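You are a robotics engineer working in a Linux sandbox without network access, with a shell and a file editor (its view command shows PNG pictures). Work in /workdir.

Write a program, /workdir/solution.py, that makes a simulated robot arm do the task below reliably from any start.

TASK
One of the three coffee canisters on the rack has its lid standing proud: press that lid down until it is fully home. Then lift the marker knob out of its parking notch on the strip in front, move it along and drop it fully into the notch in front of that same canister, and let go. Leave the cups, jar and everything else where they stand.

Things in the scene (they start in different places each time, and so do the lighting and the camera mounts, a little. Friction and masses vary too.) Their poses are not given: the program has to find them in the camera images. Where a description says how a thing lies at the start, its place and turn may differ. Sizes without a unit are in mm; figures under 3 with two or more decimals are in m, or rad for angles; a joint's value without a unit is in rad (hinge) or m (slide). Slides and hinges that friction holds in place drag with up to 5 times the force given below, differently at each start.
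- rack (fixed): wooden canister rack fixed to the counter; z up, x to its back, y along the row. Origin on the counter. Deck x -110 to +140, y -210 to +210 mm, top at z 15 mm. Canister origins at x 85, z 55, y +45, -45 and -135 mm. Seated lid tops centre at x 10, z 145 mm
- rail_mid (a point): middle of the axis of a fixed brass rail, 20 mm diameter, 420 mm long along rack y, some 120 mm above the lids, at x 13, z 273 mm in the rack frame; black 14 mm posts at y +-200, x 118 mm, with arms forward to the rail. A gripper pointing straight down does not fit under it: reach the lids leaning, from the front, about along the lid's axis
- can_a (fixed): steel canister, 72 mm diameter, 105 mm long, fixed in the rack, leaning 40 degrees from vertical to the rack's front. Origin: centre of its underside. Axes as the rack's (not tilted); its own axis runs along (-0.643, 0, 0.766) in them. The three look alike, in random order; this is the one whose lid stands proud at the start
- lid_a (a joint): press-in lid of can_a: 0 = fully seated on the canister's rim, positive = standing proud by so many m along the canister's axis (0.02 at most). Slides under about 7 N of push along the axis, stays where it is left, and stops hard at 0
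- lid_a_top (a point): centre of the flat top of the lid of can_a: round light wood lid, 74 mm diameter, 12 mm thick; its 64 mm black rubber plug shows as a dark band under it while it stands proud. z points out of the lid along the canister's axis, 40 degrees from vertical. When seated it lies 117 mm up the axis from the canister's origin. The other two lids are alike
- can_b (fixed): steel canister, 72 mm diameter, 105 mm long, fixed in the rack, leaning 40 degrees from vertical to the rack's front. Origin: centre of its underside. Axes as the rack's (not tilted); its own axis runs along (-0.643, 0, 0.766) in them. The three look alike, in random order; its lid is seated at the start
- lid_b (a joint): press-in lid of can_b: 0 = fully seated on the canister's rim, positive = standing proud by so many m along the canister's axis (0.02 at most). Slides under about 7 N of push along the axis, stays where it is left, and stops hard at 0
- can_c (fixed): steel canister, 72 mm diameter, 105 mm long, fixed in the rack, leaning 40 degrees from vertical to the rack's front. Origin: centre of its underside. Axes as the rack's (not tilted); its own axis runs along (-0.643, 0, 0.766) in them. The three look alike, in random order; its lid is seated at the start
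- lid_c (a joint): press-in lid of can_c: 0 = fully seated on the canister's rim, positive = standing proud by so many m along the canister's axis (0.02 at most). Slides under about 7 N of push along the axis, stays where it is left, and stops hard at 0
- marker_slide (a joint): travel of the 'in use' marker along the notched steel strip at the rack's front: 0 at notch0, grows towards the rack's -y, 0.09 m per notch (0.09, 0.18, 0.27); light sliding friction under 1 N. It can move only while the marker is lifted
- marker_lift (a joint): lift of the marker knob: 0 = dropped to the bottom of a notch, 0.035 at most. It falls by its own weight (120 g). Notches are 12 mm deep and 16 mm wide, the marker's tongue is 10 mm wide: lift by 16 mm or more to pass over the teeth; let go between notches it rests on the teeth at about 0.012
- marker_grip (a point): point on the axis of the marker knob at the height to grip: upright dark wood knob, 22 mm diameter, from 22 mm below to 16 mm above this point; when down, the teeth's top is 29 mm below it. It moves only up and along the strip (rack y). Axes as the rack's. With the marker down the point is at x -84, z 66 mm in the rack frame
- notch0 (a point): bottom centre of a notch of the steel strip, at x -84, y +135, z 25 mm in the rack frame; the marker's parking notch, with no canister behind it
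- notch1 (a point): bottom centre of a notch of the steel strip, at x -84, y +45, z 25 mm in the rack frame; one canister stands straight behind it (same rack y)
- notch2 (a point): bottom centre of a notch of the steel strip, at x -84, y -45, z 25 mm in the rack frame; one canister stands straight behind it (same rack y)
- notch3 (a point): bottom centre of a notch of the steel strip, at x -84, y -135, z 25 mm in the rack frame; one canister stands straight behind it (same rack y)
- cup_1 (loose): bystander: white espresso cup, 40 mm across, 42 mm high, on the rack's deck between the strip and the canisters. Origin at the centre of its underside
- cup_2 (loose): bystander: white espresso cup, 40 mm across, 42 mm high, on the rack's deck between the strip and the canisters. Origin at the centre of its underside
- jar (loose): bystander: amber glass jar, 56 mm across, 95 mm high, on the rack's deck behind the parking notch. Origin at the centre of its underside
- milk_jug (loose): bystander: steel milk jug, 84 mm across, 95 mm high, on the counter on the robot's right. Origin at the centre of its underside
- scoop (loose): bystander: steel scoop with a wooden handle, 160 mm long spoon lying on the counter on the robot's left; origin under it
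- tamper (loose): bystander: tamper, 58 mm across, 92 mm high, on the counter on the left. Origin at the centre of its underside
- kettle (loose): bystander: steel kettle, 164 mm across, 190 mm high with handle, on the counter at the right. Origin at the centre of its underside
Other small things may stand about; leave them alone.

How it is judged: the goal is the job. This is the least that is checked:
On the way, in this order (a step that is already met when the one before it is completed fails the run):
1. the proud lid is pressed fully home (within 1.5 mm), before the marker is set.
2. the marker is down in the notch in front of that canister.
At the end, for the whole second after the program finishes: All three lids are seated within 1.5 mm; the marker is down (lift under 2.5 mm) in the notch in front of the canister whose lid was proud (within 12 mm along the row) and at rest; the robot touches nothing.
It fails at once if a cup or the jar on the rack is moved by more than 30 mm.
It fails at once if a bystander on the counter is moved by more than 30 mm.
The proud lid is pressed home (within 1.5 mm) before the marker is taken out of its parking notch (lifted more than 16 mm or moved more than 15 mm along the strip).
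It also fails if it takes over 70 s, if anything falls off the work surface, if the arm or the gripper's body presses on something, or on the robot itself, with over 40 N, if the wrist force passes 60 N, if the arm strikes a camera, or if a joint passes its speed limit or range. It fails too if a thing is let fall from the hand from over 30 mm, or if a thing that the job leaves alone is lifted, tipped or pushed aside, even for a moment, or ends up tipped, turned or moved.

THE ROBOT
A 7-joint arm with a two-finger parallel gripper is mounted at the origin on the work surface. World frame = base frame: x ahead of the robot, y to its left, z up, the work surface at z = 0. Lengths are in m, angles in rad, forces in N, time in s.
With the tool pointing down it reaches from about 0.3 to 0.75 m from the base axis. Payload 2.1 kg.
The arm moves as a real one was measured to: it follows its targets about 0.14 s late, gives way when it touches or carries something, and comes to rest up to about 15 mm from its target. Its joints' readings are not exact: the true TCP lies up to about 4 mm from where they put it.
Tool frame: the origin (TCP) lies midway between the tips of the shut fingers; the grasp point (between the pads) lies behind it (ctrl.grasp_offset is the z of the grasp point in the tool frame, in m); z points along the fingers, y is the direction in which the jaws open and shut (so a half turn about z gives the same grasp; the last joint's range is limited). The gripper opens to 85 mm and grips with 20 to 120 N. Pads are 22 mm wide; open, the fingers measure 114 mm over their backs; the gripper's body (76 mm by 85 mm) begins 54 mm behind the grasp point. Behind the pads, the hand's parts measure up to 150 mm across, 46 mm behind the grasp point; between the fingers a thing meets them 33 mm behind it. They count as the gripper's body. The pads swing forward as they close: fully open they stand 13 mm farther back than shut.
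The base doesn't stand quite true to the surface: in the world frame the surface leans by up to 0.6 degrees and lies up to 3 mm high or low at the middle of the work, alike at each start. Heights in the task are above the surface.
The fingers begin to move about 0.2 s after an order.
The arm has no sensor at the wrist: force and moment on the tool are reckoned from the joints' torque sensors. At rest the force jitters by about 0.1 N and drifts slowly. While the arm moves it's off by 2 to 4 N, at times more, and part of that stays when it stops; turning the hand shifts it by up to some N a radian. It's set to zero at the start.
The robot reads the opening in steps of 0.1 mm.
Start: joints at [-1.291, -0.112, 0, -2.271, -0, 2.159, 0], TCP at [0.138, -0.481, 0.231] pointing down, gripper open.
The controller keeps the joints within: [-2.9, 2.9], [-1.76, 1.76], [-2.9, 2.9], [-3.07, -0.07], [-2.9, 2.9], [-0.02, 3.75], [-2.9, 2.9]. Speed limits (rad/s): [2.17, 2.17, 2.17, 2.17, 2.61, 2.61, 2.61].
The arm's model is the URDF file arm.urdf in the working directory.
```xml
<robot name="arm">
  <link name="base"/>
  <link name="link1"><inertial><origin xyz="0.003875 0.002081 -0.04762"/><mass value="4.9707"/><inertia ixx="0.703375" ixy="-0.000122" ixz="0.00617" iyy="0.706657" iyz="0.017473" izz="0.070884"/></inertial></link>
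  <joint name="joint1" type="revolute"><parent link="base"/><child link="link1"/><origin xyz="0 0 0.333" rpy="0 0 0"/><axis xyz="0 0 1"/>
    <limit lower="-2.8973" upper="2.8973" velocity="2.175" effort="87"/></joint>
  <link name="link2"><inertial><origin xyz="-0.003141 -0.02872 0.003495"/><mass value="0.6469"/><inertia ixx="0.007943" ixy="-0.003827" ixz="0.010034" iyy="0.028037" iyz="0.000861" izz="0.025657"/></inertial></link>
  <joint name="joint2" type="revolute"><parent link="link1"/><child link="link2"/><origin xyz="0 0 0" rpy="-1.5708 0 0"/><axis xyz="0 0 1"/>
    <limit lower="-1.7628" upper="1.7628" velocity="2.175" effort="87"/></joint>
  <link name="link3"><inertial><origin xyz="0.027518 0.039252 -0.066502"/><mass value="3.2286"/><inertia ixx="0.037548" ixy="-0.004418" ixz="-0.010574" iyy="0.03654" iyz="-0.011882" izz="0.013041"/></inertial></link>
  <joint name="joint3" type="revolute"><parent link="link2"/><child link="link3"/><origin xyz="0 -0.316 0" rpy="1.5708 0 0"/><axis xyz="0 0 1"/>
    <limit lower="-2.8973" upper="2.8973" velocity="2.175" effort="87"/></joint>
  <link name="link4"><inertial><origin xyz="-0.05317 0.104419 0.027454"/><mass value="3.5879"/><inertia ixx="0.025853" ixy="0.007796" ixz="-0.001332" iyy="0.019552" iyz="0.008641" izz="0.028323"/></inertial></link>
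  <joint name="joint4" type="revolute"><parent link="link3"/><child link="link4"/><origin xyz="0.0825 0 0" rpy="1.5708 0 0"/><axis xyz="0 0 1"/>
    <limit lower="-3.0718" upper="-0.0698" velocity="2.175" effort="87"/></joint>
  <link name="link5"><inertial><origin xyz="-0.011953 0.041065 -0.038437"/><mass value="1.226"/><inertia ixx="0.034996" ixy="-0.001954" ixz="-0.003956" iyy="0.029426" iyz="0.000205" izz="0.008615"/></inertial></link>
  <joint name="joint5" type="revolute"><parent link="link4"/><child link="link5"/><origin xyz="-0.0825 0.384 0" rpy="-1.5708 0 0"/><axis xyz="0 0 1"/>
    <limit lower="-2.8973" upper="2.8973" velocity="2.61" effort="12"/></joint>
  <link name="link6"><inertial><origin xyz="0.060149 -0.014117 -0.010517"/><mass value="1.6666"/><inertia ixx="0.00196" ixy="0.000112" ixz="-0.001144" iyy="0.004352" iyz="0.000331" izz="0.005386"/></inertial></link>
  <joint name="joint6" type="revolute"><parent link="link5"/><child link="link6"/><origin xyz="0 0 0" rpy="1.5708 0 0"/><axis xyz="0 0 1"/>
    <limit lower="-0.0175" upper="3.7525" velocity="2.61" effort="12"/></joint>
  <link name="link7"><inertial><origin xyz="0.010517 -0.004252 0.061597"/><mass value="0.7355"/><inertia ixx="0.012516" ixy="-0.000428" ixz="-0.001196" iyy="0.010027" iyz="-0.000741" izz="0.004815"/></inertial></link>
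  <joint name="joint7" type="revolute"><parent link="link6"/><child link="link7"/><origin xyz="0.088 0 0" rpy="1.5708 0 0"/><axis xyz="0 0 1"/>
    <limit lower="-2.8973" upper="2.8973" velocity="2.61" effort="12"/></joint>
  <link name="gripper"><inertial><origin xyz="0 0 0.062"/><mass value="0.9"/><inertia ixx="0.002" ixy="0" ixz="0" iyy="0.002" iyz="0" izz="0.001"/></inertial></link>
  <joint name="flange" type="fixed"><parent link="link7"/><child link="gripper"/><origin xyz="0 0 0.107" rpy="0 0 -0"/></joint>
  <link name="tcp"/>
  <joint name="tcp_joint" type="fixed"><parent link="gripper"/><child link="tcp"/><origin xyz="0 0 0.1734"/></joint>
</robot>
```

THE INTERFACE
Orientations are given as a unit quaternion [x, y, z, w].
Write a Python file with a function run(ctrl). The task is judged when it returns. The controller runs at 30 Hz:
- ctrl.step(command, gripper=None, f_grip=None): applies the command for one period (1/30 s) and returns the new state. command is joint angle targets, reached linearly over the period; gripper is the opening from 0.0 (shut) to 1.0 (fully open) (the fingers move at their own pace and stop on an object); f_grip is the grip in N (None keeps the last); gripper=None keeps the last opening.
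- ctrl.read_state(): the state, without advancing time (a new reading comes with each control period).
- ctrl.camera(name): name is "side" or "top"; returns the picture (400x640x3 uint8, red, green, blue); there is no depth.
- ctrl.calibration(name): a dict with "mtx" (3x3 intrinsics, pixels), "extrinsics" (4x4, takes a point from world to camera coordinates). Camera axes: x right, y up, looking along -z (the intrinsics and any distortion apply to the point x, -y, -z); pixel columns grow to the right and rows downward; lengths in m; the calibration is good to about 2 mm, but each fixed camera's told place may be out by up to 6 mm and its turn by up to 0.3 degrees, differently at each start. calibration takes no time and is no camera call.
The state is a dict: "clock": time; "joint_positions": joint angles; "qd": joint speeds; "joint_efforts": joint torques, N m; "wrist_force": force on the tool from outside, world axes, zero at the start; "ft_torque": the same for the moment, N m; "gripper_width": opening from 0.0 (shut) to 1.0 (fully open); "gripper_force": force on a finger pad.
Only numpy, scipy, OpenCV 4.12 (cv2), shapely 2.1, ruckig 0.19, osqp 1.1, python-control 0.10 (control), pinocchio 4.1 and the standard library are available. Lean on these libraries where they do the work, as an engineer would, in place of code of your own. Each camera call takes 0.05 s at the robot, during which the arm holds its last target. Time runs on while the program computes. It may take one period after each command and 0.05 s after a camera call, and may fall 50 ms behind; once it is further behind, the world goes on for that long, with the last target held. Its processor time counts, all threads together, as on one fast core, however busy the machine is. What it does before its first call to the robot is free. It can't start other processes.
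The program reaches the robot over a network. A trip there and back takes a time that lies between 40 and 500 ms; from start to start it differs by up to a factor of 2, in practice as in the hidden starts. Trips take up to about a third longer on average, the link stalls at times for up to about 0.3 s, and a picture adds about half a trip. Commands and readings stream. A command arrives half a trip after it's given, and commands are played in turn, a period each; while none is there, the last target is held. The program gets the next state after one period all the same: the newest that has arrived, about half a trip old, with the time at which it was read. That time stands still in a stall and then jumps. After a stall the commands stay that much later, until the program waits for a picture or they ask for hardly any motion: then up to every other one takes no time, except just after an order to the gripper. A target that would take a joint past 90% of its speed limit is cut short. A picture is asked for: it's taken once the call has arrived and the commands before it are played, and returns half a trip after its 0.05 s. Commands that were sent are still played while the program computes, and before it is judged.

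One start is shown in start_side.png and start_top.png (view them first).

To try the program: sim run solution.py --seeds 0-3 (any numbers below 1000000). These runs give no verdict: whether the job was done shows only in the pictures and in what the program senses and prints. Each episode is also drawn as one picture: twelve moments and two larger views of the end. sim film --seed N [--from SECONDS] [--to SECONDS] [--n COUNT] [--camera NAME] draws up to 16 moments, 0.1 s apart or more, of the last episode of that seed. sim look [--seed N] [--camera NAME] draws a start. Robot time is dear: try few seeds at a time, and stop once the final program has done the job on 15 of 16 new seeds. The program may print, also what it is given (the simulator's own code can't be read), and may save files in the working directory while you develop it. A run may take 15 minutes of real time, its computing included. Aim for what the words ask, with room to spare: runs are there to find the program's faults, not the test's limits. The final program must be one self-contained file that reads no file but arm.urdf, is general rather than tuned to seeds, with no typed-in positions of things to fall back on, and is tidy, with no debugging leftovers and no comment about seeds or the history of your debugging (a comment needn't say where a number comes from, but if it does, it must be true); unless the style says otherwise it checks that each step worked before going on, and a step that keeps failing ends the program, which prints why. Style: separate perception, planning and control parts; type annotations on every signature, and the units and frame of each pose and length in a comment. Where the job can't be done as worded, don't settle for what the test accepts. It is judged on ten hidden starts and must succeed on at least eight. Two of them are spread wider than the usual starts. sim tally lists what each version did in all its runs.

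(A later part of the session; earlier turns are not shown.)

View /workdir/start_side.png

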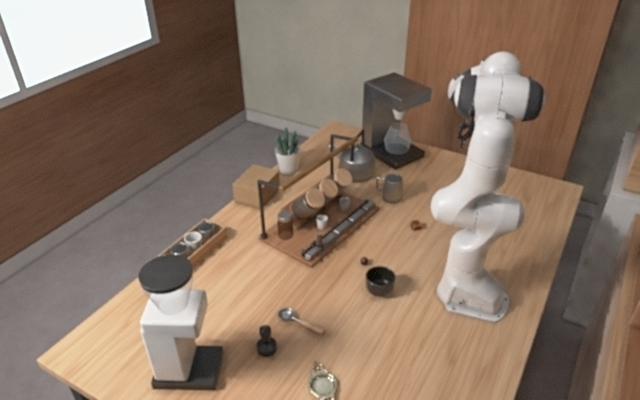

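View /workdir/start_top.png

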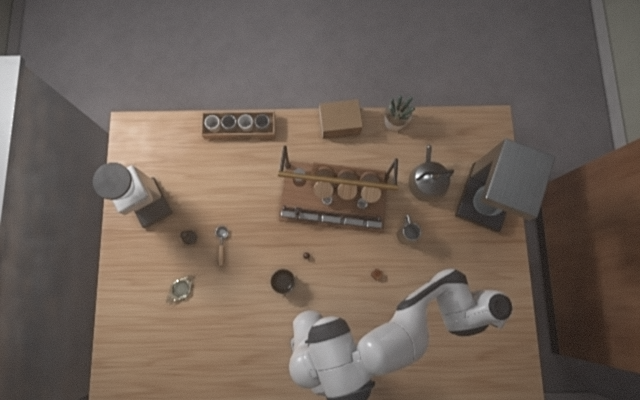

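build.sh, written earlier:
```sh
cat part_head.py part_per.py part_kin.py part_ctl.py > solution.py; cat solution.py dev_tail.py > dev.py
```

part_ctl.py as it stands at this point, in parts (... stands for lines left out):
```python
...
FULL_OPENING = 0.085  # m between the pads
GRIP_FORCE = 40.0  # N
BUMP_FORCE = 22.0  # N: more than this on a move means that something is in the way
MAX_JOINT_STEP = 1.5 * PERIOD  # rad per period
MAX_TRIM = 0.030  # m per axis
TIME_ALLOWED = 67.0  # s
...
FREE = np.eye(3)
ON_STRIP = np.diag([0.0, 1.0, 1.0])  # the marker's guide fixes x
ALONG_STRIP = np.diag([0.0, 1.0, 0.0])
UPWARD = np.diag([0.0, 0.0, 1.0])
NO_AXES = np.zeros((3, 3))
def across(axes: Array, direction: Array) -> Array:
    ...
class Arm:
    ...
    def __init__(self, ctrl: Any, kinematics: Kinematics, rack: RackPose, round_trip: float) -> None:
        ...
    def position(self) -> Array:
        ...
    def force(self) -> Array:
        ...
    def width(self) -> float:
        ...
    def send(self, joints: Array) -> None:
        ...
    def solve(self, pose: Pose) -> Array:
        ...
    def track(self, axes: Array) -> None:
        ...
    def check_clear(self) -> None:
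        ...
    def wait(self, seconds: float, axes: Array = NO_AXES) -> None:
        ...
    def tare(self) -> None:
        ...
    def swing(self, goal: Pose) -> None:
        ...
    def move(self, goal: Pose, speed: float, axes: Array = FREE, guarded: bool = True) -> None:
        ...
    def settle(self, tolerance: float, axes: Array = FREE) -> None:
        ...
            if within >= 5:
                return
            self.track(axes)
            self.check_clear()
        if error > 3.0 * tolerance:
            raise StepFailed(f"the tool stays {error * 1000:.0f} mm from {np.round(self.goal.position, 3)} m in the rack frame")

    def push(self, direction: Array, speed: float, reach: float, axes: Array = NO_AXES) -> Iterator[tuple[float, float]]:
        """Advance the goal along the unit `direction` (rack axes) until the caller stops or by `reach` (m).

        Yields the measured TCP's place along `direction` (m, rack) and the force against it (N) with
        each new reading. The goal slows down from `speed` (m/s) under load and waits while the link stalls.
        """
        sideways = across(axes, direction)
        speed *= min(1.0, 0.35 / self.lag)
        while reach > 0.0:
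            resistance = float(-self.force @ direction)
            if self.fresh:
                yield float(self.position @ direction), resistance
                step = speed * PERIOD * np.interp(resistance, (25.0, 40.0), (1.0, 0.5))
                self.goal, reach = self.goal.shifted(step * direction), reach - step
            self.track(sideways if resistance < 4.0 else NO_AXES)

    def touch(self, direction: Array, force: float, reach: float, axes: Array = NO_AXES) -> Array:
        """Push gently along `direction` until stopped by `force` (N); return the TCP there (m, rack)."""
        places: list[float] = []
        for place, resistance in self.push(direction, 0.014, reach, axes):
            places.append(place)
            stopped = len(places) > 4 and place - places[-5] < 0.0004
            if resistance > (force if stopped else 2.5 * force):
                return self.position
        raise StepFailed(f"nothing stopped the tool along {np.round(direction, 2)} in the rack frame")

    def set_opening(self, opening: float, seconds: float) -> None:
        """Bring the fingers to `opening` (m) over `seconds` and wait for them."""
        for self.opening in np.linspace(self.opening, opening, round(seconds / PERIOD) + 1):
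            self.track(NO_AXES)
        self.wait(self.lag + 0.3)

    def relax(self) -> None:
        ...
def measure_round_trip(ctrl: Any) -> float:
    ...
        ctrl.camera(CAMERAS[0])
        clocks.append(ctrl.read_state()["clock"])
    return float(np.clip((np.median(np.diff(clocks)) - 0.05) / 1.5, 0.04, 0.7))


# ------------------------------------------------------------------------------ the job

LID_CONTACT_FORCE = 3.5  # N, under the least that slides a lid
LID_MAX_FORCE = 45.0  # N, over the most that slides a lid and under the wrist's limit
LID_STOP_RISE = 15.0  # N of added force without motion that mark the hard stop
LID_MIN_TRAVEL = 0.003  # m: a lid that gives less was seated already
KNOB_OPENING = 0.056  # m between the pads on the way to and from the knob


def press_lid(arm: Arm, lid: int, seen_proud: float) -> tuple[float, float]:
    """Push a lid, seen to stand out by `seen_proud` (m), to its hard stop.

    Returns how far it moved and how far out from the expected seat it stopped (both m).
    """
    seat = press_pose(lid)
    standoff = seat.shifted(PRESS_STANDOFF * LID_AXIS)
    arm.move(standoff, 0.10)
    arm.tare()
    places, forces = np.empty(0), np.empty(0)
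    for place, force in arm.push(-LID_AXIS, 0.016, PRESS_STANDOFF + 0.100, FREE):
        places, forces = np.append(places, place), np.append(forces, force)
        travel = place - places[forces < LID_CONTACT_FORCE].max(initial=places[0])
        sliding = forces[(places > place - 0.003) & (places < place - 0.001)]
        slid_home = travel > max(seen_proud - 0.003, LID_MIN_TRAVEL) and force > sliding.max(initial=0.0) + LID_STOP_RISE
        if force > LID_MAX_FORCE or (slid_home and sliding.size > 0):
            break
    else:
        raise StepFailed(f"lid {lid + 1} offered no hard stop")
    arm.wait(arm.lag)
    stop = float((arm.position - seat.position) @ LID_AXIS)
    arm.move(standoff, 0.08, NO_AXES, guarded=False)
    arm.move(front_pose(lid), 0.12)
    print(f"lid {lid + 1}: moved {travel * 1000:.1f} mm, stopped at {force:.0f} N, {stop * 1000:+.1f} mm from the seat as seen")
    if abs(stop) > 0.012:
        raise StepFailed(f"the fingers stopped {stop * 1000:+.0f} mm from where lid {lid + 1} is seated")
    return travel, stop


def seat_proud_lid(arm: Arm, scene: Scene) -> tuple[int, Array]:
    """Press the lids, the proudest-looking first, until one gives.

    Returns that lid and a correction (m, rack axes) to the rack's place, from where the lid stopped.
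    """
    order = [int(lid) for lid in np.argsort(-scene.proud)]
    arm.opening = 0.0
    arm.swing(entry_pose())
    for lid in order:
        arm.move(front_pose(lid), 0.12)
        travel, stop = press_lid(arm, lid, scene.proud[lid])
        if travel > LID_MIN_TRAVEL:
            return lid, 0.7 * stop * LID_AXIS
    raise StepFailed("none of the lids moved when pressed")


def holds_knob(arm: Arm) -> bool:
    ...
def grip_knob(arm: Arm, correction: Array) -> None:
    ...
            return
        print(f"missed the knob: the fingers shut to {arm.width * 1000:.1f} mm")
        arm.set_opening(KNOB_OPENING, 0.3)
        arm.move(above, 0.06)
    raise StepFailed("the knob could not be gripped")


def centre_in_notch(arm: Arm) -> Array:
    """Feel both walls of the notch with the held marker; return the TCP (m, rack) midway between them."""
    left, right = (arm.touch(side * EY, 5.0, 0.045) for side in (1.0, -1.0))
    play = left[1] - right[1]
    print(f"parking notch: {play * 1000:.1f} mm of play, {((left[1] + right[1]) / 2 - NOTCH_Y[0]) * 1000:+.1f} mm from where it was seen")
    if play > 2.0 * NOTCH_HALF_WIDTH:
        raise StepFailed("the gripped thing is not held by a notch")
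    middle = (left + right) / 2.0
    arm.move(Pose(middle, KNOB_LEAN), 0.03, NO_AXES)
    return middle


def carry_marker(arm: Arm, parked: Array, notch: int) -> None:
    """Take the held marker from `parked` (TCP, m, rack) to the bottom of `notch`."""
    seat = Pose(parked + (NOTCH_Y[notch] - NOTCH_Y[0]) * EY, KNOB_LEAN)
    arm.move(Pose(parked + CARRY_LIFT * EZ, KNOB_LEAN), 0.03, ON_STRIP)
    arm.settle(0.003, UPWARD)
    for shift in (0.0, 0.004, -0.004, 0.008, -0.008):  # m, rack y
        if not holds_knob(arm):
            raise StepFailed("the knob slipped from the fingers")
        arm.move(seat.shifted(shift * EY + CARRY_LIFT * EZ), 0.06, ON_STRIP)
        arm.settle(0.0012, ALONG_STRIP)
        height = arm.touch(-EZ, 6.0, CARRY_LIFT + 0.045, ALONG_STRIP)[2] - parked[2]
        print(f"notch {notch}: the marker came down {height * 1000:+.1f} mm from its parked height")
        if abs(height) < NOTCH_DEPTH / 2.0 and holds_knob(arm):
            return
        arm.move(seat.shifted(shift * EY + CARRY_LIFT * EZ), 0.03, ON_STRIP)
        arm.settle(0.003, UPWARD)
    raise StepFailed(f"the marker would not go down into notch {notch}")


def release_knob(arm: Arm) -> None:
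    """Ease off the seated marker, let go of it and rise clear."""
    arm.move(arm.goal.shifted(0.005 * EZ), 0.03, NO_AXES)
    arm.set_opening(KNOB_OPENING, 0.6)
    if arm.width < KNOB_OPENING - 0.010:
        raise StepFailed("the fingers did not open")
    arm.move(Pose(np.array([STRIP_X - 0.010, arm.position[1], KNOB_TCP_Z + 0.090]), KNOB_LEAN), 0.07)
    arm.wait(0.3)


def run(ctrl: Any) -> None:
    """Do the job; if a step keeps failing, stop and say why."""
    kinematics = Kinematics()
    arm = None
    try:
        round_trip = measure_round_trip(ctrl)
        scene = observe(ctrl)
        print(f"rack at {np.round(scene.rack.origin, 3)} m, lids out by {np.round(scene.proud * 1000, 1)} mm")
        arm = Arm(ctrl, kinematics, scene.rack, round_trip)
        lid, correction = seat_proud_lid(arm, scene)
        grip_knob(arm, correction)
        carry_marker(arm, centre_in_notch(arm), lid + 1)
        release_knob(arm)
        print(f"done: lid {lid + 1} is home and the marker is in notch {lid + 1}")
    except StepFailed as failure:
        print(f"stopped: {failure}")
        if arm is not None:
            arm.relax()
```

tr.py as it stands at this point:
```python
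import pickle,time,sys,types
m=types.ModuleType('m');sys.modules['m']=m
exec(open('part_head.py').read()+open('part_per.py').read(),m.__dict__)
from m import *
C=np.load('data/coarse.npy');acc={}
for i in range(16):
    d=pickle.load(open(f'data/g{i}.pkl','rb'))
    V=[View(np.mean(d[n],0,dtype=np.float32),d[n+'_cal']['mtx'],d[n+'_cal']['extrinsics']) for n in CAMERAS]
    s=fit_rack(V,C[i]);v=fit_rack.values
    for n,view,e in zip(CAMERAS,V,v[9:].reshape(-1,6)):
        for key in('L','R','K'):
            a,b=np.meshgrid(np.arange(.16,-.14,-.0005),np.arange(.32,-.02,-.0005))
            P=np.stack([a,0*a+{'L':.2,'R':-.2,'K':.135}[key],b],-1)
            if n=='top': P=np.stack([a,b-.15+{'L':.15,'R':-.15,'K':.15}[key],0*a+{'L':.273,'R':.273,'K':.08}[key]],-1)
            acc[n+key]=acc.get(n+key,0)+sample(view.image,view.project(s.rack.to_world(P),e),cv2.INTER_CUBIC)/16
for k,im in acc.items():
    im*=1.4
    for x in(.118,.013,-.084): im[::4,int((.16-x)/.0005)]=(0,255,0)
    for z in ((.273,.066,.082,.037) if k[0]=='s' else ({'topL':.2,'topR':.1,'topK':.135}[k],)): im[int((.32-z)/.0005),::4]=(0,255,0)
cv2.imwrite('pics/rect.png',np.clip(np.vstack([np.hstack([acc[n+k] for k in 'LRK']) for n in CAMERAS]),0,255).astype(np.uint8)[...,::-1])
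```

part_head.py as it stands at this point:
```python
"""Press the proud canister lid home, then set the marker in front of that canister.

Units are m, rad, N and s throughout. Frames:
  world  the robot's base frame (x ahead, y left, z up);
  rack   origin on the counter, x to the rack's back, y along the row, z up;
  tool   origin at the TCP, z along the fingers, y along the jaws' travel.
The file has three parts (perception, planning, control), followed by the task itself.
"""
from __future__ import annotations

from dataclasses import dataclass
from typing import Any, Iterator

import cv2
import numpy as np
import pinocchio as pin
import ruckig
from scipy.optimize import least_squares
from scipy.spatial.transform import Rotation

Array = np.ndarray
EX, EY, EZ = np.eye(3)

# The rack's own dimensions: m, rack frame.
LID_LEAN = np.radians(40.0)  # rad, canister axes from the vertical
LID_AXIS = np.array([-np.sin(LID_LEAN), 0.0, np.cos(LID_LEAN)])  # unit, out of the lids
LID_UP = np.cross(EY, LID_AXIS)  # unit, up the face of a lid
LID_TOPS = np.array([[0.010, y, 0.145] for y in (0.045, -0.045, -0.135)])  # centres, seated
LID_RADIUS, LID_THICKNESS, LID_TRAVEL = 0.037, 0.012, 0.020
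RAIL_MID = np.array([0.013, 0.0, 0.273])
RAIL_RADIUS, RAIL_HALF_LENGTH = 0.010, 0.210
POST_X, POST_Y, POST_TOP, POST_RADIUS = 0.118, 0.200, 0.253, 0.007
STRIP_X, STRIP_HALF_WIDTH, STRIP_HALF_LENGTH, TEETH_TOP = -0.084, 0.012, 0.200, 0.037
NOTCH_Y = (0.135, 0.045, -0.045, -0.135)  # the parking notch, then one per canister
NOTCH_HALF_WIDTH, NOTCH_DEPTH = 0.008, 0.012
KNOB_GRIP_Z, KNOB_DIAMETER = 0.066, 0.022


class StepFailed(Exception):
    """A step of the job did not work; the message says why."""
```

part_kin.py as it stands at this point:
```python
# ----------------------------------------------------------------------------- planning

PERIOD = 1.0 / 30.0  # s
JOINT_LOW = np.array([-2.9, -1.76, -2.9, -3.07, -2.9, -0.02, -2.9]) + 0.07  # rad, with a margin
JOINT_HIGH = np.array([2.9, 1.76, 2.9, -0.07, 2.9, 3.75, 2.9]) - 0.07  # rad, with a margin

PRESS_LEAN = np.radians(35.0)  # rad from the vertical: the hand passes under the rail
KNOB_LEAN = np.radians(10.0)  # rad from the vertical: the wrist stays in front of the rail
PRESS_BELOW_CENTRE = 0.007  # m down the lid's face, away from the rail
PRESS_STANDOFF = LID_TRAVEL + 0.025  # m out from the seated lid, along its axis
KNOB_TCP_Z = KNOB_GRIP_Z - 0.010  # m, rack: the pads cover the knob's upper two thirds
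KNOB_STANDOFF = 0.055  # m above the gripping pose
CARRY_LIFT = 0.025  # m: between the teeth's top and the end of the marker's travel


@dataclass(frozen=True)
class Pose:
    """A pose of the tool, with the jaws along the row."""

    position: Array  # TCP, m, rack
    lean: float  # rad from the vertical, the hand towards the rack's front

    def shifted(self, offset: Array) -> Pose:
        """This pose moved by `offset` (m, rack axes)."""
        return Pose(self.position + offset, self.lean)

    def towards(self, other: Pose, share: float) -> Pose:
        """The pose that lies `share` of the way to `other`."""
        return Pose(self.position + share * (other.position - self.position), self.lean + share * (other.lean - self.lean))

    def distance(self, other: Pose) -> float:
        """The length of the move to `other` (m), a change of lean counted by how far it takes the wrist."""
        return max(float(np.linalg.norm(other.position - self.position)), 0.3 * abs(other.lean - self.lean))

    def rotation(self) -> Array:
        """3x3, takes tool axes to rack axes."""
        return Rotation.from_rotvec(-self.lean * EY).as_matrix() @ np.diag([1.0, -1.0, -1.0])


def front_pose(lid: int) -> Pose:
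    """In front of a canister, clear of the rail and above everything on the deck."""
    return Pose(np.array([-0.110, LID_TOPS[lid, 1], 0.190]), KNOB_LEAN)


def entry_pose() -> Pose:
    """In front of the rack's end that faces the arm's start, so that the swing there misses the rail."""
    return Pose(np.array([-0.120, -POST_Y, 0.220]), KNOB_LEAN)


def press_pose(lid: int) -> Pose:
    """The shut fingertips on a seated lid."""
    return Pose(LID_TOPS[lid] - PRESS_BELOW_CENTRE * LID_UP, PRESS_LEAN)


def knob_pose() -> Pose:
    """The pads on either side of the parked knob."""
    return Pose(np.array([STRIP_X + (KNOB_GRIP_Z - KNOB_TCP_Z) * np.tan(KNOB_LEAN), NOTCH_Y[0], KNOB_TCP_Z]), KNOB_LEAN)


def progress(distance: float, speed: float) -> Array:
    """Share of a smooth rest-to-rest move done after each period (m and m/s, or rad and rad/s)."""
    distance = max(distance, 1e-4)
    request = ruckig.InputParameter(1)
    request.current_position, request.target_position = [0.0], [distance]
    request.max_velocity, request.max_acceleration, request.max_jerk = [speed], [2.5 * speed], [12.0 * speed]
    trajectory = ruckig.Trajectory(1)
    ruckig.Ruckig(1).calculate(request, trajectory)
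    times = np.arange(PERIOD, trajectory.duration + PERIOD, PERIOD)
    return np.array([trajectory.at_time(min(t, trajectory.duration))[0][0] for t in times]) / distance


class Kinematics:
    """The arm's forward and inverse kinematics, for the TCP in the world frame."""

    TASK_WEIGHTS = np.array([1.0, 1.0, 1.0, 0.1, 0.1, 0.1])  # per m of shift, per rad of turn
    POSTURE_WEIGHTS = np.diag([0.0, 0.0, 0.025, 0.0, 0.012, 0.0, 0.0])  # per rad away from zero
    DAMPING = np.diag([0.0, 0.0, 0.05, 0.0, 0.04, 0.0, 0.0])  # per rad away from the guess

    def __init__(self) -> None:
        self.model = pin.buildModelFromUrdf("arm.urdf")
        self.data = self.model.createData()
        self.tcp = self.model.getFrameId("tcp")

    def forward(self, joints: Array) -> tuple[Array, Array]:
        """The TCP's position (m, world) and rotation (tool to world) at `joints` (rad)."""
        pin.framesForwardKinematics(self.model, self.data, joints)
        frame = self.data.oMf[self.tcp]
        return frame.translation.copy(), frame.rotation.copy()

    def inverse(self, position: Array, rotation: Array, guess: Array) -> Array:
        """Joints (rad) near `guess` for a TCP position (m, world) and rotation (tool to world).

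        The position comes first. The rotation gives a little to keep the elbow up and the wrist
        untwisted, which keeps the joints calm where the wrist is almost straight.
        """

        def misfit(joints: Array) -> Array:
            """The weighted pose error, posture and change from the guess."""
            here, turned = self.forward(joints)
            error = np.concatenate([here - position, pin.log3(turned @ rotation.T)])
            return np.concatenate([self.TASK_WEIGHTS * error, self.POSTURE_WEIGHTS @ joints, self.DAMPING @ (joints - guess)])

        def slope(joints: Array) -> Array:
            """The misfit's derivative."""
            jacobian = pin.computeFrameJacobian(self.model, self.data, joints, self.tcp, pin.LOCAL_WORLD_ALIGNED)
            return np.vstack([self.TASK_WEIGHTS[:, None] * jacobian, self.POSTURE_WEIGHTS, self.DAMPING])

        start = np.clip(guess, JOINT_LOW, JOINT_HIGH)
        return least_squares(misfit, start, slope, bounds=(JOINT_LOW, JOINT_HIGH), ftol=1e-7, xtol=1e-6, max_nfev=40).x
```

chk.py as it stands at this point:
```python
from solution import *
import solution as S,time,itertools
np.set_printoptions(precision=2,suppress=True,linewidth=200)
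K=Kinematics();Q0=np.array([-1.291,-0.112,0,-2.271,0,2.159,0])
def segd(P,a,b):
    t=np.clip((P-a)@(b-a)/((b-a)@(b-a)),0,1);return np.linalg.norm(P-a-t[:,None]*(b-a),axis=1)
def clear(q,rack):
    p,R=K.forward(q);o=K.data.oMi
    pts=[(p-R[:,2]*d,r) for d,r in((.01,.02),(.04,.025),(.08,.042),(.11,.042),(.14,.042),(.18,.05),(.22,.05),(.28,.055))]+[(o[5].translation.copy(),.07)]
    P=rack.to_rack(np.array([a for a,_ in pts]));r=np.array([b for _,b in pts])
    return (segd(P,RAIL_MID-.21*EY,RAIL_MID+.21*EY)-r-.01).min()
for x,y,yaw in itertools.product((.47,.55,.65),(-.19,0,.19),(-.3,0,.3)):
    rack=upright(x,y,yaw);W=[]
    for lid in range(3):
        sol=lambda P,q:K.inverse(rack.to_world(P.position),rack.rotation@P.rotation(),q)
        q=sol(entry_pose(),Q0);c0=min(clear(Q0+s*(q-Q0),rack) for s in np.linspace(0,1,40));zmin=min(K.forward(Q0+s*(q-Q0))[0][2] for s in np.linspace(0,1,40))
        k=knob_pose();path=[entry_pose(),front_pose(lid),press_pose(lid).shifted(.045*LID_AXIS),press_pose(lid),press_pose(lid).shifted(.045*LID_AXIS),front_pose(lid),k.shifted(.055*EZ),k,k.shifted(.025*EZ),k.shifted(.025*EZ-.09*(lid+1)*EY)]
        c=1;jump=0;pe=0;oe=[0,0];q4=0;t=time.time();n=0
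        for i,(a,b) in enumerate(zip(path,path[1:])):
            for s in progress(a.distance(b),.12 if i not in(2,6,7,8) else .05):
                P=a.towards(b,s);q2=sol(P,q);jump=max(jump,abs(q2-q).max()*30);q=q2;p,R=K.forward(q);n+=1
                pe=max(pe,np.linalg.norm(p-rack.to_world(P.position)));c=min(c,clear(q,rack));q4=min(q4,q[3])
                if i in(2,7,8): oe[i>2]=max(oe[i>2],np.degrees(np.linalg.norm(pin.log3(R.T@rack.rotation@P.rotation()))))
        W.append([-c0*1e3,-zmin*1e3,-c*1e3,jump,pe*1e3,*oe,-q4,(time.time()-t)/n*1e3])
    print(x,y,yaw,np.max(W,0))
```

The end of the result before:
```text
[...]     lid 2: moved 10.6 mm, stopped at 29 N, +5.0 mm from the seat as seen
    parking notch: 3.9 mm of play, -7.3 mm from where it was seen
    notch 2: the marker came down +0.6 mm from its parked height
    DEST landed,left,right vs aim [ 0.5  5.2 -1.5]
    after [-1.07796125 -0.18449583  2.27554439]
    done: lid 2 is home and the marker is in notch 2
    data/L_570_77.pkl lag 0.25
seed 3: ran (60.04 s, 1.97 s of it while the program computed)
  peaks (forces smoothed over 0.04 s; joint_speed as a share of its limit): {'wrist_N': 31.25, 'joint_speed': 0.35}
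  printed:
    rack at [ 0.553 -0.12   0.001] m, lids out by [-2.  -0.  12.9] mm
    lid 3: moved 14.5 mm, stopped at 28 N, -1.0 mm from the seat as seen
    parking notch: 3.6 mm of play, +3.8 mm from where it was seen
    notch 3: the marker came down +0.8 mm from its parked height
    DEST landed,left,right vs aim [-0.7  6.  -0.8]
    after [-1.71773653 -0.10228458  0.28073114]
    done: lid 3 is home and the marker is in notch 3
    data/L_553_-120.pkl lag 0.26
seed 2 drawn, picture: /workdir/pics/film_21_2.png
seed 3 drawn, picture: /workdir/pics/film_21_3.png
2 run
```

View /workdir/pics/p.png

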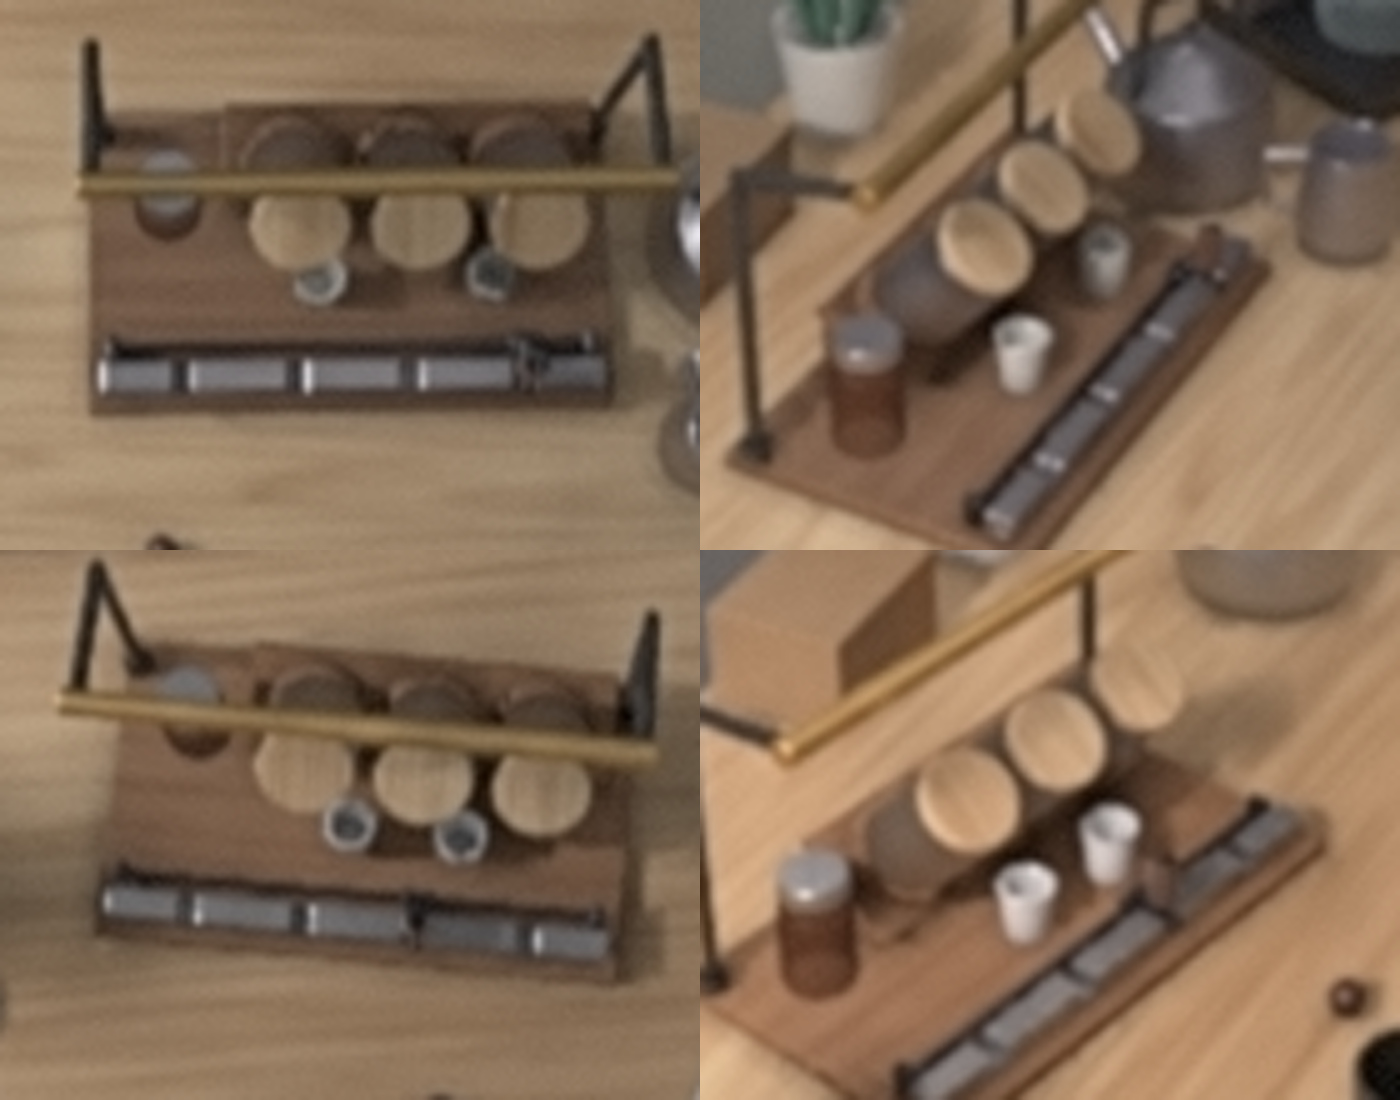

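```bash
cd /workdir; python3 - <<'E'
s=open('part_ctl.py').read()
a=s.index("def centre_in_notch");b=s.index("def carry_marker")
s=s[:a]+'''def find_notch_middle(arm: Arm) -> Array:
    """Feel for the parking notch's inner wall; return the TCP (m, rack) that has the marker in its middle.

    The outer wall is of no use, as the marker's travel ends before it gets there.
    """
    start = arm.position
    wall = arm.touch(-EY, 5.0, 0.045)
    if start[1] - wall[1] > NOTCH_HALF_WIDTH:
        raise StepFailed("the gripped thing is not held by a notch")
    middle = wall + (NOTCH_HALF_WIDTH - TONGUE_HALF_WIDTH + FINGER_GIVE) * EY
    print(f"parking notch: felt {(middle[1] - NOTCH_Y[0]) * 1000:+.1f} mm along the row from where it was seen")
    arm.move(Pose(middle, KNOB_LEAN), 0.03, NO_AXES)
    return middle


'''+s[b:]
s=s.replace("centre_in_notch(arm)","find_notch_middle(arm)")
a=s.index("def press_lid");b=s.index("def seat_proud_lid")
s=s[:a]+'''def lid_travel(gaps: Array, forces: Array) -> float:
    """How far the lid has given (m), from the fingertips' gaps to its seat (m) and the forces (N) so far."""
    in_free_air = np.median(forces[gaps > gaps[0] - 0.012])
    return float(gaps[forces < in_free_air + LID_CONTACT_FORCE].min() - gaps[-1])


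def lid_is_home(gaps: Array, forces: Array, seen_proud: float) -> bool:
    """Whether the push recorded in `gaps` (m) and `forces` (N) has met the lid's hard stop.

    It has if the lid slid about as far as it was seen to stand out (m) and then stood still under
    a rising force; in any doubt the push goes on to more than it takes to slide a lid.
    """
    travel = lid_travel(gaps, forces)
    sliding = forces[(gaps > gaps[-1] + 0.001) & (gaps < gaps[-1] + LID_MIN_TRAVEL)]
    as_seen = travel > LID_MIN_TRAVEL and abs(travel - seen_proud) < 0.005 and gaps[-1] < 0.007
    enough = sliding.max() + LID_STOP_RISE if as_seen and sliding.size else np.inf
    return bool(forces[-1] > min(enough, LID_MAX_FORCE))


def press_lid(arm: Arm, lid: int, seen_proud: float) -> tuple[float, float]:
    """Push a lid, seen to stand out by `seen_proud` (m), to its hard stop.

    Returns how far it moved and how far out from the expected seat it stopped (both m, along its axis).
    """
    seat = press_pose(lid)
    standoff = seat.shifted(PRESS_STANDOFF * LID_AXIS)
    arm.move(standoff, 0.10)
    arm.tare()
    gaps, forces = np.empty(0), np.empty(0)
    for force in arm.push(-LID_AXIS, 0.016, PRESS_STANDOFF + 0.100, FREE):
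        gaps, forces = np.append(gaps, (arm.position - seat.position) @ LID_AXIS), np.append(forces, force)
        if lid_is_home(gaps, forces, seen_proud):
            break
    else:
        raise StepFailed(f"lid {lid + 1} offered no hard stop")
    travel, stop = lid_travel(gaps, forces), float(gaps[-1])
    print(f"lid {lid + 1}: moved {travel * 1000:.1f} mm, stopped at {forces[-1]:.0f} N, {stop * 1000:+.1f} mm from the seat as seen")
    arm.wait(arm.lag)
    arm.move(standoff.shifted(-PRESS_BELOW_CENTRE * LID_UP), 0.08, NO_AXES, guarded=False)
    arm.move(front_pose(lid), 0.12)
    if abs(stop) > 0.014:
        raise StepFailed(f"the fingers stopped {stop * 1000:+.0f} mm from where lid {lid + 1} is seated")
    return travel, stop


'''+s[b:]
s=s.replace("-> Iterator[tuple[float, float]]:","-> Iterator[float]:")
s=s.replace('''        Yields the measured TCP's place along `direction` (m, rack) and the force against it (N) with
        each new reading. The goal slows down from `speed` (m/s) under load and waits while the link stalls.
''','''        Yields the force against it (N) with each new reading. The goal slows down from `speed` (m/s)
        under load, and waits while the link stalls.
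''')
s=s.replace("yield float(self.position @ direction), resistance","yield resistance")
s=s.replace('''        """Push gently along `direction` until stopped by `force` (N); return the TCP there (m, rack)."""
        places: list[float] = []
        for place, resistance in self.push(direction, 0.014, reach, axes):
            places.append(place)
            stopped = len(places) > 4 and place - places[-5] < 0.0004
''','''        """Push gently, as in `push`, until stopped by `force` (N); return the TCP there (m, rack)."""
        places: list[float] = []  # m along `direction`
        for resistance in self.push(direction, 0.014, reach, axes):
            places.append(float(self.position @ direction))
            stopped = len(places) > 4 and places[-1] - places[-5] < 0.0004
''')
s=s.replace('''        for self.opening in np.linspace(self.opening, opening, round(seconds / PERIOD) + 1):
            self.track(NO_AXES)
''','''        for between in np.linspace(self.opening, opening, round(seconds / PERIOD) + 2)[1:]:
            self.opening = float(between)
            self.track(NO_AXES)
''')
s=s.replace("KNOB_OPENING = 0.056  # m between the pads on the way to and from the knob\n","KNOB_OPENING = 0.056  # m between the pads on the way to and from the knob\nFINGER_GIVE = 0.0005  # m that the held knob yields sideways on a gentle touch\n")
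s=s.replace("LID_CONTACT_FORCE = 3.5  # N, under the least that slides a lid","LID_CONTACT_FORCE = 3.5  # N, less than it takes to slide a lid")
s=s.replace('''    arm.move(arm.goal.shifted(0.005 * EZ), 0.03, NO_AXES)
''','').replace("Ease off the seated marker, let go of it and rise clear.","Let go of the seated marker and rise clear of it.")
s=s.replace("    arm = None\n","    arm: Arm | None = None\n")
open('part_ctl.py','w').write(s)
s=open('part_head.py').read()
s=s.replace("NOTCH_HALF_WIDTH, NOTCH_DEPTH = 0.008, 0.012","NOTCH_HALF_WIDTH, NOTCH_DEPTH, TONGUE_HALF_WIDTH = 0.008, 0.012, 0.005")
open('part_head.py','w').write(s)
s=open('part_kin.py').read()
s=s.replace("-POST_Y, 0.220]), KNOB_LEAN)","-POST_Y, 0.250]), KNOB_LEAN)")
open('part_kin.py','w').write(s)
E
sh build.sh; OMP_NUM_THREADS=1 python3 chk.py | awk 'NR<10'
cat > inj1.py <<'E'
_ob=observe
def observe(c):
    s=_ob(c);p=s.proud.copy();k=p.argmax();p[(k+1)%3]=p[k]+.001;return Scene(s.rack,p,s.support)
E
cat > inj2.py <<'E'
_fm=find_notch_middle
def find_notch_middle(a): return _fm(a)-.0055*EY
E
cat dev.py inj1.py > d1.py; cat dev.py inj2.py > d2.py; sim run d1.py --seeds 15-15; sim run d2.py --seeds 10-10
cat > a3.py <<'E'
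import pickle,glob,sys
src=open('chk.py').read();exec(src[:src.index('for x,y,yaw')])
for f in sorted(glob.glob('data/L_*')):
    log,o,R=pickle.load(open(f,'rb'));rack=RackPose(o,R);c=[clear(l[7],rack) for l in log];k=np.argmin(c);print(f,round(c[k]*1e3,1),round(log[k][0],1))
E
python3 a3.py
```

```text
0.47 -0.19 -0.3 [-104.21 -231.41  -20.84    1.03    1.45    5.22    0.55    2.93    0.56]
0.47 -0.19 0 [-103.36 -231.41  -17.64    1.03    2.32    6.77    0.64    2.9     0.56]
0.47 -0.19 0.3 [-102.98 -231.41  -25.38    0.92    1.03    3.01    1.2     2.96    0.58]
0.47 0 -0.3 [ -98.3  -231.41  -21.03    1.41    4.8     6.76    0.88    3.      0.63]
0.47 0 0 [-104.43 -231.41  -16.97    0.78    2.55    7.81    0.85    3.      0.59]
0.47 0 0.3 [-103.54 -231.41  -21.03    1.41    2.79    5.38    0.68    3.      0.62]
0.47 0.19 -0.3 [ -69.37 -231.41  -20.89    0.92    2.28    5.09    0.73    3.      0.6 ]
0.47 0.19 0 [ -99.78 -231.41  -17.64    1.03    2.32    6.77    0.68    3.      0.59]
0.47 0.19 0.3 [-104.69 -231.41  -29.9     0.9     1.24    5.57    0.73    2.93    0.6 ]
seed 15: ran (60.1 s, 1.72 s of it while the program computed)
  peaks (forces smoothed over 0.04 s; joint_speed as a share of its limit): {'wrist_N': 48.17, 'joint_speed': 0.54}
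  printed:
    rack at [0.58  0.132 0.   ] m, lids out by [-1.2  5.5  6.5] mm
    lid 3: moved 1.4 mm, stopped at 45 N, -4.5 mm from the seat as seen
    lid 2: moved 8.2 mm, stopped at 30 N, -3.6 mm from the seat as seen
    parking notch: felt -3.2 mm along the row from where it was seen
    notch 2: the marker came down +0.2 mm from its parked height
    done: lid 2 is home and the marker is in notch 2
    data/L_580_132.pkl lag 0.24
seed 15 drawn, picture: /workdir/pics/film_22_15.png
1 run
seed 10: ran (53.43 s, 1.75 s of it while the program computed)
  peaks (forces smoothed over 0.04 s; joint_speed as a share of its limit): {'wrist_N': 32.15, 'joint_speed': 0.38}
  printed:
    rack at [ 0.587 -0.025 -0.001] m, lids out by [-1.2 11.3 -0.9] mm
    lid 2: moved 12.1 mm, stopped at 27 N, -1.0 mm from the seat as seen
    parking notch: felt -3.5 mm along the row from where it was seen
    notch 2: the marker came down +12.2 mm from its parked height
    notch 2: the marker came down +0.9 mm from its parked height
    done: lid 2 is home and the marker is in notch 2
    data/L_587_-25.pkl lag 0.26
seed 10 drawn, picture: /workdir/pics/film_23_10.png
1 run
data/L_513_135.pkl 24.7 16.5
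data/L_517_-36.pkl 23.9 15.0
data/L_553_-120.pkl 21.5 15.8
data/L_570_77.pkl 21.3 13.4
data/L_580_132.pkl 21.6 28.1
data/L_587_-25.pkl 29.9 16.0
```

```bash
cd /workdir; sed -n '/- control$/,$p' solution.py; python3 -m pyflakes solution.py 2>&1 | head; awk 'length>125{print FILENAME": "FNR": "length}' solution.py
```

```text
# ------------------------------------------------------------------------------ control

FULL_OPENING = 0.085  # m between the pads
GRIP_FORCE = 40.0  # N
BUMP_FORCE = 22.0  # N: more than this on a move means that something is in the way
MAX_JOINT_STEP = 1.5 * PERIOD  # rad per period
MAX_TRIM = 0.030  # m per axis
TIME_ALLOWED = 67.0  # s

# Projectors (rack axes) onto the directions in which the position error is corrected.
FREE = np.eye(3)
ON_STRIP = np.diag([0.0, 1.0, 1.0])  # the marker's guide fixes x
ALONG_STRIP = np.diag([0.0, 1.0, 0.0])
UPWARD = np.diag([0.0, 0.0, 1.0])
NO_AXES = np.zeros((3, 3))


def across(axes: Array, direction: Array) -> Array:
    """The projector `axes` without its part along the unit `direction`."""
    flatten = np.eye(3) - np.outer(direction, direction)
    return flatten @ axes @ flatten


class Arm:
    """Moves the tool in the rack frame.

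    The arm is soft and its joints stick, so it stops short of its targets. A trim, the integral of
    the position error, is added to the goal to make up for that. While the tool moves only the
    error across its path is integrated, which the link's delay does not affect.
    """

    def __init__(self, ctrl: Any, kinematics: Kinematics, rack: RackPose, round_trip: float) -> None:
        """`round_trip` is the link's delay there and back (s)."""
        self.ctrl, self.kinematics, self.rack = ctrl, kinematics, rack
        self.lag = 0.2 + round_trip  # s from a command to the reading that shows it
        self.state = ctrl.read_state()
        self.command = np.array(self.state["joint_positions"])  # rad
        self.fresh = True  # whether the last period brought a new reading
        self.goal = Pose(self.position, 0.0)
        self.trim = np.zeros(3)  # m, rack axes
        self.force_zero = np.zeros(3)  # N, world axes
        self.opening = FULL_OPENING  # m, as ordered

    @property
    def position(self) -> Array:
        """The measured TCP (m, rack)."""
        return self.rack.to_rack(self.kinematics.forward(np.asarray(self.state["joint_positions"]))[0])

    @property
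    def force(self) -> Array:
        """The outside force on the tool (N, rack axes)."""
        return (self.state["wrist_force"] - self.force_zero) @ self.rack.rotation

    @property
    def width(self) -> float:
        """The measured opening (m)."""
        return self.state["gripper_width"] * FULL_OPENING

    def send(self, joints: Array) -> None:
        """Command `joints` (rad) for one period."""
        step = joints - self.command
        self.command = self.command + step / max(1.0, np.abs(step).max() / MAX_JOINT_STEP)
        state = self.ctrl.step(self.command, gripper=self.opening / FULL_OPENING, f_grip=GRIP_FORCE)
        self.fresh, self.state = state["clock"] > self.state["clock"], state

    def solve(self, pose: Pose) -> Array:
        """The joints (rad) for `pose`."""
        return self.kinematics.inverse(self.rack.to_world(pose.position), self.rack.rotation @ pose.rotation(), self.command)

    def track(self, axes: Array) -> None:
        """Command the goal for one period, trimming the error along `axes`."""
        if self.state["clock"] > TIME_ALLOWED:
            raise StepFailed("time has run out")
        if self.fresh:
            change = 0.55 * PERIOD / self.lag * axes @ (self.goal.position - self.position)
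            self.trim = np.clip(self.trim + change, -MAX_TRIM, MAX_TRIM)
        self.send(self.solve(self.goal.shifted(self.trim)))

    def check_clear(self) -> None:
        """Fail if the tool has run into something."""
        if np.linalg.norm(self.force) > BUMP_FORCE:
            raise StepFailed(f"the tool met {np.linalg.norm(self.force):.0f} N at {np.round(self.position, 3)} m in the rack frame")

    def wait(self, seconds: float, axes: Array = NO_AXES) -> None:
        """Hold the goal."""
        for _ in range(round(seconds / PERIOD)):
            self.track(axes)

    def tare(self) -> None:
        """Take the present force reading as zero; the tool must touch nothing."""
        readings = []
        for _ in range(6):
            self.track(NO_AXES)
            readings.append(self.state["wrist_force"])
        self.force_zero = np.mean(readings, axis=0)

    def swing(self, goal: Pose) -> None:
        """Go to `goal` on a straight line in joint space."""
        start, end = self.command, self.solve(goal)
        for share in progress(np.abs(end - start).max(), 0.8):
            self.send(start + share * (end - start))
            self.check_clear()
        self.goal, self.trim = goal, np.zeros(3)

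    def move(self, goal: Pose, speed: float, axes: Array = FREE, guarded: bool = True) -> None:
        """Go to `goal` on a straight line at up to `speed` (m/s), and let the arm catch up."""
        start = self.goal
        path = goal.position - start.position
        sideways = across(axes, path / max(np.linalg.norm(path), 1e-9))
        for share in np.concatenate([progress(start.distance(goal), speed), np.ones(round(self.lag / PERIOD))]):
            self.goal = start.towards(goal, share)
            self.track(sideways)
            if guarded:
                self.check_clear()

    def settle(self, tolerance: float, axes: Array = FREE) -> None:
        """Trim until the error along `axes` stays under `tolerance` (m); fail if it stays far over it."""
        within = 0
        for _ in range(round(12.0 * self.lag / PERIOD)):
            error = np.linalg.norm(axes @ (self.goal.position - self.position))
            within = within + self.fresh if error < tolerance else 0
            if within >= 5:
                return
            self.track(axes)
            self.check_clear()
        if error > 3.0 * tolerance:
            raise StepFailed(f"the tool stays {error * 1000:.0f} mm from {np.round(self.goal.position, 3)} m in the rack frame")

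    def push(self, direction: Array, speed: float, reach: float, axes: Array = NO_AXES) -> Iterator[float]:
        """Advance the goal along the unit `direction` (rack axes) until the caller stops or by `reach` (m).

        Yields the force against it (N) with each new reading. The goal slows down from `speed` (m/s)
        under load, and waits while the link stalls.
        """
        sideways = across(axes, direction)
        speed *= min(1.0, 0.35 / self.lag)
        while reach > 0.0:
            resistance = float(-self.force @ direction)
            if self.fresh:
                yield resistance
                step = speed * PERIOD * np.interp(resistance, (25.0, 40.0), (1.0, 0.5))
                self.goal, reach = self.goal.shifted(step * direction), reach - step
            self.track(sideways if resistance < 4.0 else NO_AXES)

    def touch(self, direction: Array, force: float, reach: float, axes: Array = NO_AXES) -> Array:
        """Push gently, as in `push`, until stopped by `force` (N); return the TCP there (m, rack)."""
        places: list[float] = []  # m along `direction`
        for resistance in self.push(direction, 0.014, reach, axes):
            places.append(float(self.position @ direction))
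            stopped = len(places) > 4 and places[-1] - places[-5] < 0.0004
            if resistance > (force if stopped else 2.5 * force):
                return self.position
        raise StepFailed(f"nothing stopped the tool along {np.round(direction, 2)} in the rack frame")

    def set_opening(self, opening: float, seconds: float) -> None:
        """Bring the fingers to `opening` (m) over `seconds` and wait for them."""
        for between in np.linspace(self.opening, opening, round(seconds / PERIOD) + 2)[1:]:
            self.opening = float(between)
            self.track(NO_AXES)
        self.wait(self.lag + 0.3)

    def relax(self) -> None:
        """Take the load off whatever the tool is touching and stand still."""
        for _ in range(round(self.lag / PERIOD)):
            self.send(self.command)
        here = np.array(self.state["joint_positions"])
        for _ in range(15):
            self.send(here)


def measure_round_trip(ctrl: Any) -> float:
    """The link's delay there and back (s): a picture takes 0.05 s and one and a half trips."""
    clocks = []
    for _ in range(4):
        ctrl.camera(CAMERAS[0])
        clocks.append(ctrl.read_state()["clock"])
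    return float(np.clip((np.median(np.diff(clocks)) - 0.05) / 1.5, 0.04, 0.7))


# ------------------------------------------------------------------------------ the job

LID_CONTACT_FORCE = 3.5  # N, less than it takes to slide a lid
LID_MAX_FORCE = 45.0  # N, over the most that slides a lid and under the wrist's limit
LID_STOP_RISE = 15.0  # N of added force without motion that mark the hard stop
LID_MIN_TRAVEL = 0.003  # m: a lid that gives less was seated already
KNOB_OPENING = 0.056  # m between the pads on the way to and from the knob
FINGER_GIVE = 0.0005  # m that the held knob yields sideways on a gentle touch


def lid_travel(gaps: Array, forces: Array) -> float:
    """How far the lid has given (m), from the fingertips' gaps to its seat (m) and the forces (N) so far."""
    in_free_air = np.median(forces[gaps > gaps[0] - 0.012])
    return float(gaps[forces < in_free_air + LID_CONTACT_FORCE].min() - gaps[-1])


def lid_is_home(gaps: Array, forces: Array, seen_proud: float) -> bool:
    """Whether the push recorded in `gaps` (m) and `forces` (N) has met the lid's hard stop.

    It has if the lid slid about as far as it was seen to stand out (m) and then stood still under
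    a rising force; in any doubt the push goes on to more than it takes to slide a lid.
    """
    travel = lid_travel(gaps, forces)
    sliding = forces[(gaps > gaps[-1] + 0.001) & (gaps < gaps[-1] + LID_MIN_TRAVEL)]
    as_seen = travel > LID_MIN_TRAVEL and abs(travel - seen_proud) < 0.005 and gaps[-1] < 0.007
    enough = sliding.max() + LID_STOP_RISE if as_seen and sliding.size else np.inf
    return bool(forces[-1] > min(enough, LID_MAX_FORCE))


def press_lid(arm: Arm, lid: int, seen_proud: float) -> tuple[float, float]:
    """Push a lid, seen to stand out by `seen_proud` (m), to its hard stop.

    Returns how far it moved and how far out from the expected seat it stopped (both m, along its axis).
    """
    seat = press_pose(lid)
    standoff = seat.shifted(PRESS_STANDOFF * LID_AXIS)
    arm.move(standoff, 0.10)
    arm.tare()
    gaps, forces = np.empty(0), np.empty(0)
    for force in arm.push(-LID_AXIS, 0.016, PRESS_STANDOFF + 0.100, FREE):
        gaps, forces = np.append(gaps, (arm.position - seat.position) @ LID_AXIS), np.append(forces, force)
        if lid_is_home(gaps, forces, seen_proud):
            break
    else:
        raise StepFailed(f"lid {lid + 1} offered no hard stop")
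    travel, stop = lid_travel(gaps, forces), float(gaps[-1])
    print(f"lid {lid + 1}: moved {travel * 1000:.1f} mm, stopped at {forces[-1]:.0f} N, {stop * 1000:+.1f} mm from the seat as seen")
    arm.wait(arm.lag)
    arm.move(standoff.shifted(-PRESS_BELOW_CENTRE * LID_UP), 0.08, NO_AXES, guarded=False)
    arm.move(front_pose(lid), 0.12)
    if abs(stop) > 0.014:
        raise StepFailed(f"the fingers stopped {stop * 1000:+.0f} mm from where lid {lid + 1} is seated")
    return travel, stop


def seat_proud_lid(arm: Arm, scene: Scene) -> tuple[int, Array]:
    """Press the lids, the proudest-looking first, until one gives.

    Returns that lid and a correction (m, rack axes) to the rack's place, from where the lid stopped.
    """
    order = [int(lid) for lid in np.argsort(-scene.proud)]
    arm.opening = 0.0
    arm.swing(entry_pose())
    for lid in order:
        arm.move(front_pose(lid), 0.12)
        travel, stop = press_lid(arm, lid, scene.proud[lid])
        if travel > LID_MIN_TRAVEL:
            return lid, 0.7 * stop * LID_AXIS
    raise StepFailed("none of the lids moved when pressed")


def holds_knob(arm: Arm) -> bool:
    """Whether the fingers are shut on something as thick as the knob."""
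    return abs(arm.width - KNOB_DIAMETER) < 0.004


def grip_knob(arm: Arm, correction: Array) -> None:
    """Grip the parked knob; `correction` (m, rack axes) is added to its place as seen."""
    for shift in (0.0, -0.008, 0.008):  # m, rack x
        grip = knob_pose().shifted(correction + shift * EX)
        above = grip.shifted(KNOB_STANDOFF * EZ)
        arm.opening = KNOB_OPENING
        arm.move(above, 0.12)
        arm.tare()
        arm.move(grip, 0.035)
        arm.settle(0.002)
        arm.tare()
        arm.set_opening(KNOB_DIAMETER - 0.008, 1.0)
        arm.set_opening(0.0, 0.0)
        if holds_knob(arm):
            return
        print(f"missed the knob: the fingers shut to {arm.width * 1000:.1f} mm")
        arm.set_opening(KNOB_OPENING, 0.3)
        arm.move(above, 0.06)
    raise StepFailed("the knob could not be gripped")


def find_notch_middle(arm: Arm) -> Array:
    """Feel for the parking notch's inner wall; return the TCP (m, rack) that has the marker in its middle.

    The outer wall is of no use, as the marker's travel ends before it gets there.
    """
    start = arm.position
    wall = arm.touch(-EY, 5.0, 0.045)
    if start[1] - wall[1] > NOTCH_HALF_WIDTH:
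        raise StepFailed("the gripped thing is not held by a notch")
    middle = wall + (NOTCH_HALF_WIDTH - TONGUE_HALF_WIDTH + FINGER_GIVE) * EY
    print(f"parking notch: felt {(middle[1] - NOTCH_Y[0]) * 1000:+.1f} mm along the row from where it was seen")
    arm.move(Pose(middle, KNOB_LEAN), 0.03, NO_AXES)
    return middle


def carry_marker(arm: Arm, parked: Array, notch: int) -> None:
    """Take the held marker from `parked` (TCP, m, rack) to the bottom of `notch`."""
    seat = Pose(parked + (NOTCH_Y[notch] - NOTCH_Y[0]) * EY, KNOB_LEAN)
    arm.move(Pose(parked + CARRY_LIFT * EZ, KNOB_LEAN), 0.03, ON_STRIP)
    arm.settle(0.003, UPWARD)
    for shift in (0.0, 0.004, -0.004, 0.008, -0.008):  # m, rack y
        if not holds_knob(arm):
            raise StepFailed("the knob slipped from the fingers")
        arm.move(seat.shifted(shift * EY + CARRY_LIFT * EZ), 0.06, ON_STRIP)
        arm.settle(0.0012, ALONG_STRIP)
        height = arm.touch(-EZ, 6.0, CARRY_LIFT + 0.045, ALONG_STRIP)[2] - parked[2]
        print(f"notch {notch}: the marker came down {height * 1000:+.1f} mm from its parked height")
        if abs(height) < NOTCH_DEPTH / 2.0 and holds_knob(arm):
            return
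        arm.move(seat.shifted(shift * EY + CARRY_LIFT * EZ), 0.03, ON_STRIP)
        arm.settle(0.003, UPWARD)
    raise StepFailed(f"the marker would not go down into notch {notch}")


def release_knob(arm: Arm) -> None:
    """Let go of the seated marker and rise clear of it."""
    arm.set_opening(KNOB_OPENING, 0.6)
    if arm.width < KNOB_OPENING - 0.010:
        raise StepFailed("the fingers did not open")
    arm.move(Pose(np.array([STRIP_X - 0.010, arm.position[1], KNOB_TCP_Z + 0.090]), KNOB_LEAN), 0.07)
    arm.wait(0.3)


def run(ctrl: Any) -> None:
    """Do the job; if a step keeps failing, stop and say why."""
    kinematics = Kinematics()
    arm: Arm | None = None
    try:
        round_trip = measure_round_trip(ctrl)
        scene = observe(ctrl)
        print(f"rack at {np.round(scene.rack.origin, 3)} m, lids out by {np.round(scene.proud * 1000, 1)} mm")
        arm = Arm(ctrl, kinematics, scene.rack, round_trip)
        lid, correction = seat_proud_lid(arm, scene)
        grip_knob(arm, correction)
        carry_marker(arm, find_notch_middle(arm), lid + 1)
        release_knob(arm)
        print(f"done: lid {lid + 1} is home and the marker is in notch {lid + 1}")
    except StepFailed as failure:
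        print(f"stopped: {failure}")
        if arm is not None:
            arm.relax()
solution.py: 283: 129
solution.py: 414: 126
solution.py: 506: 132
solution.py: 551: 128
solution.py: 650: 133
```

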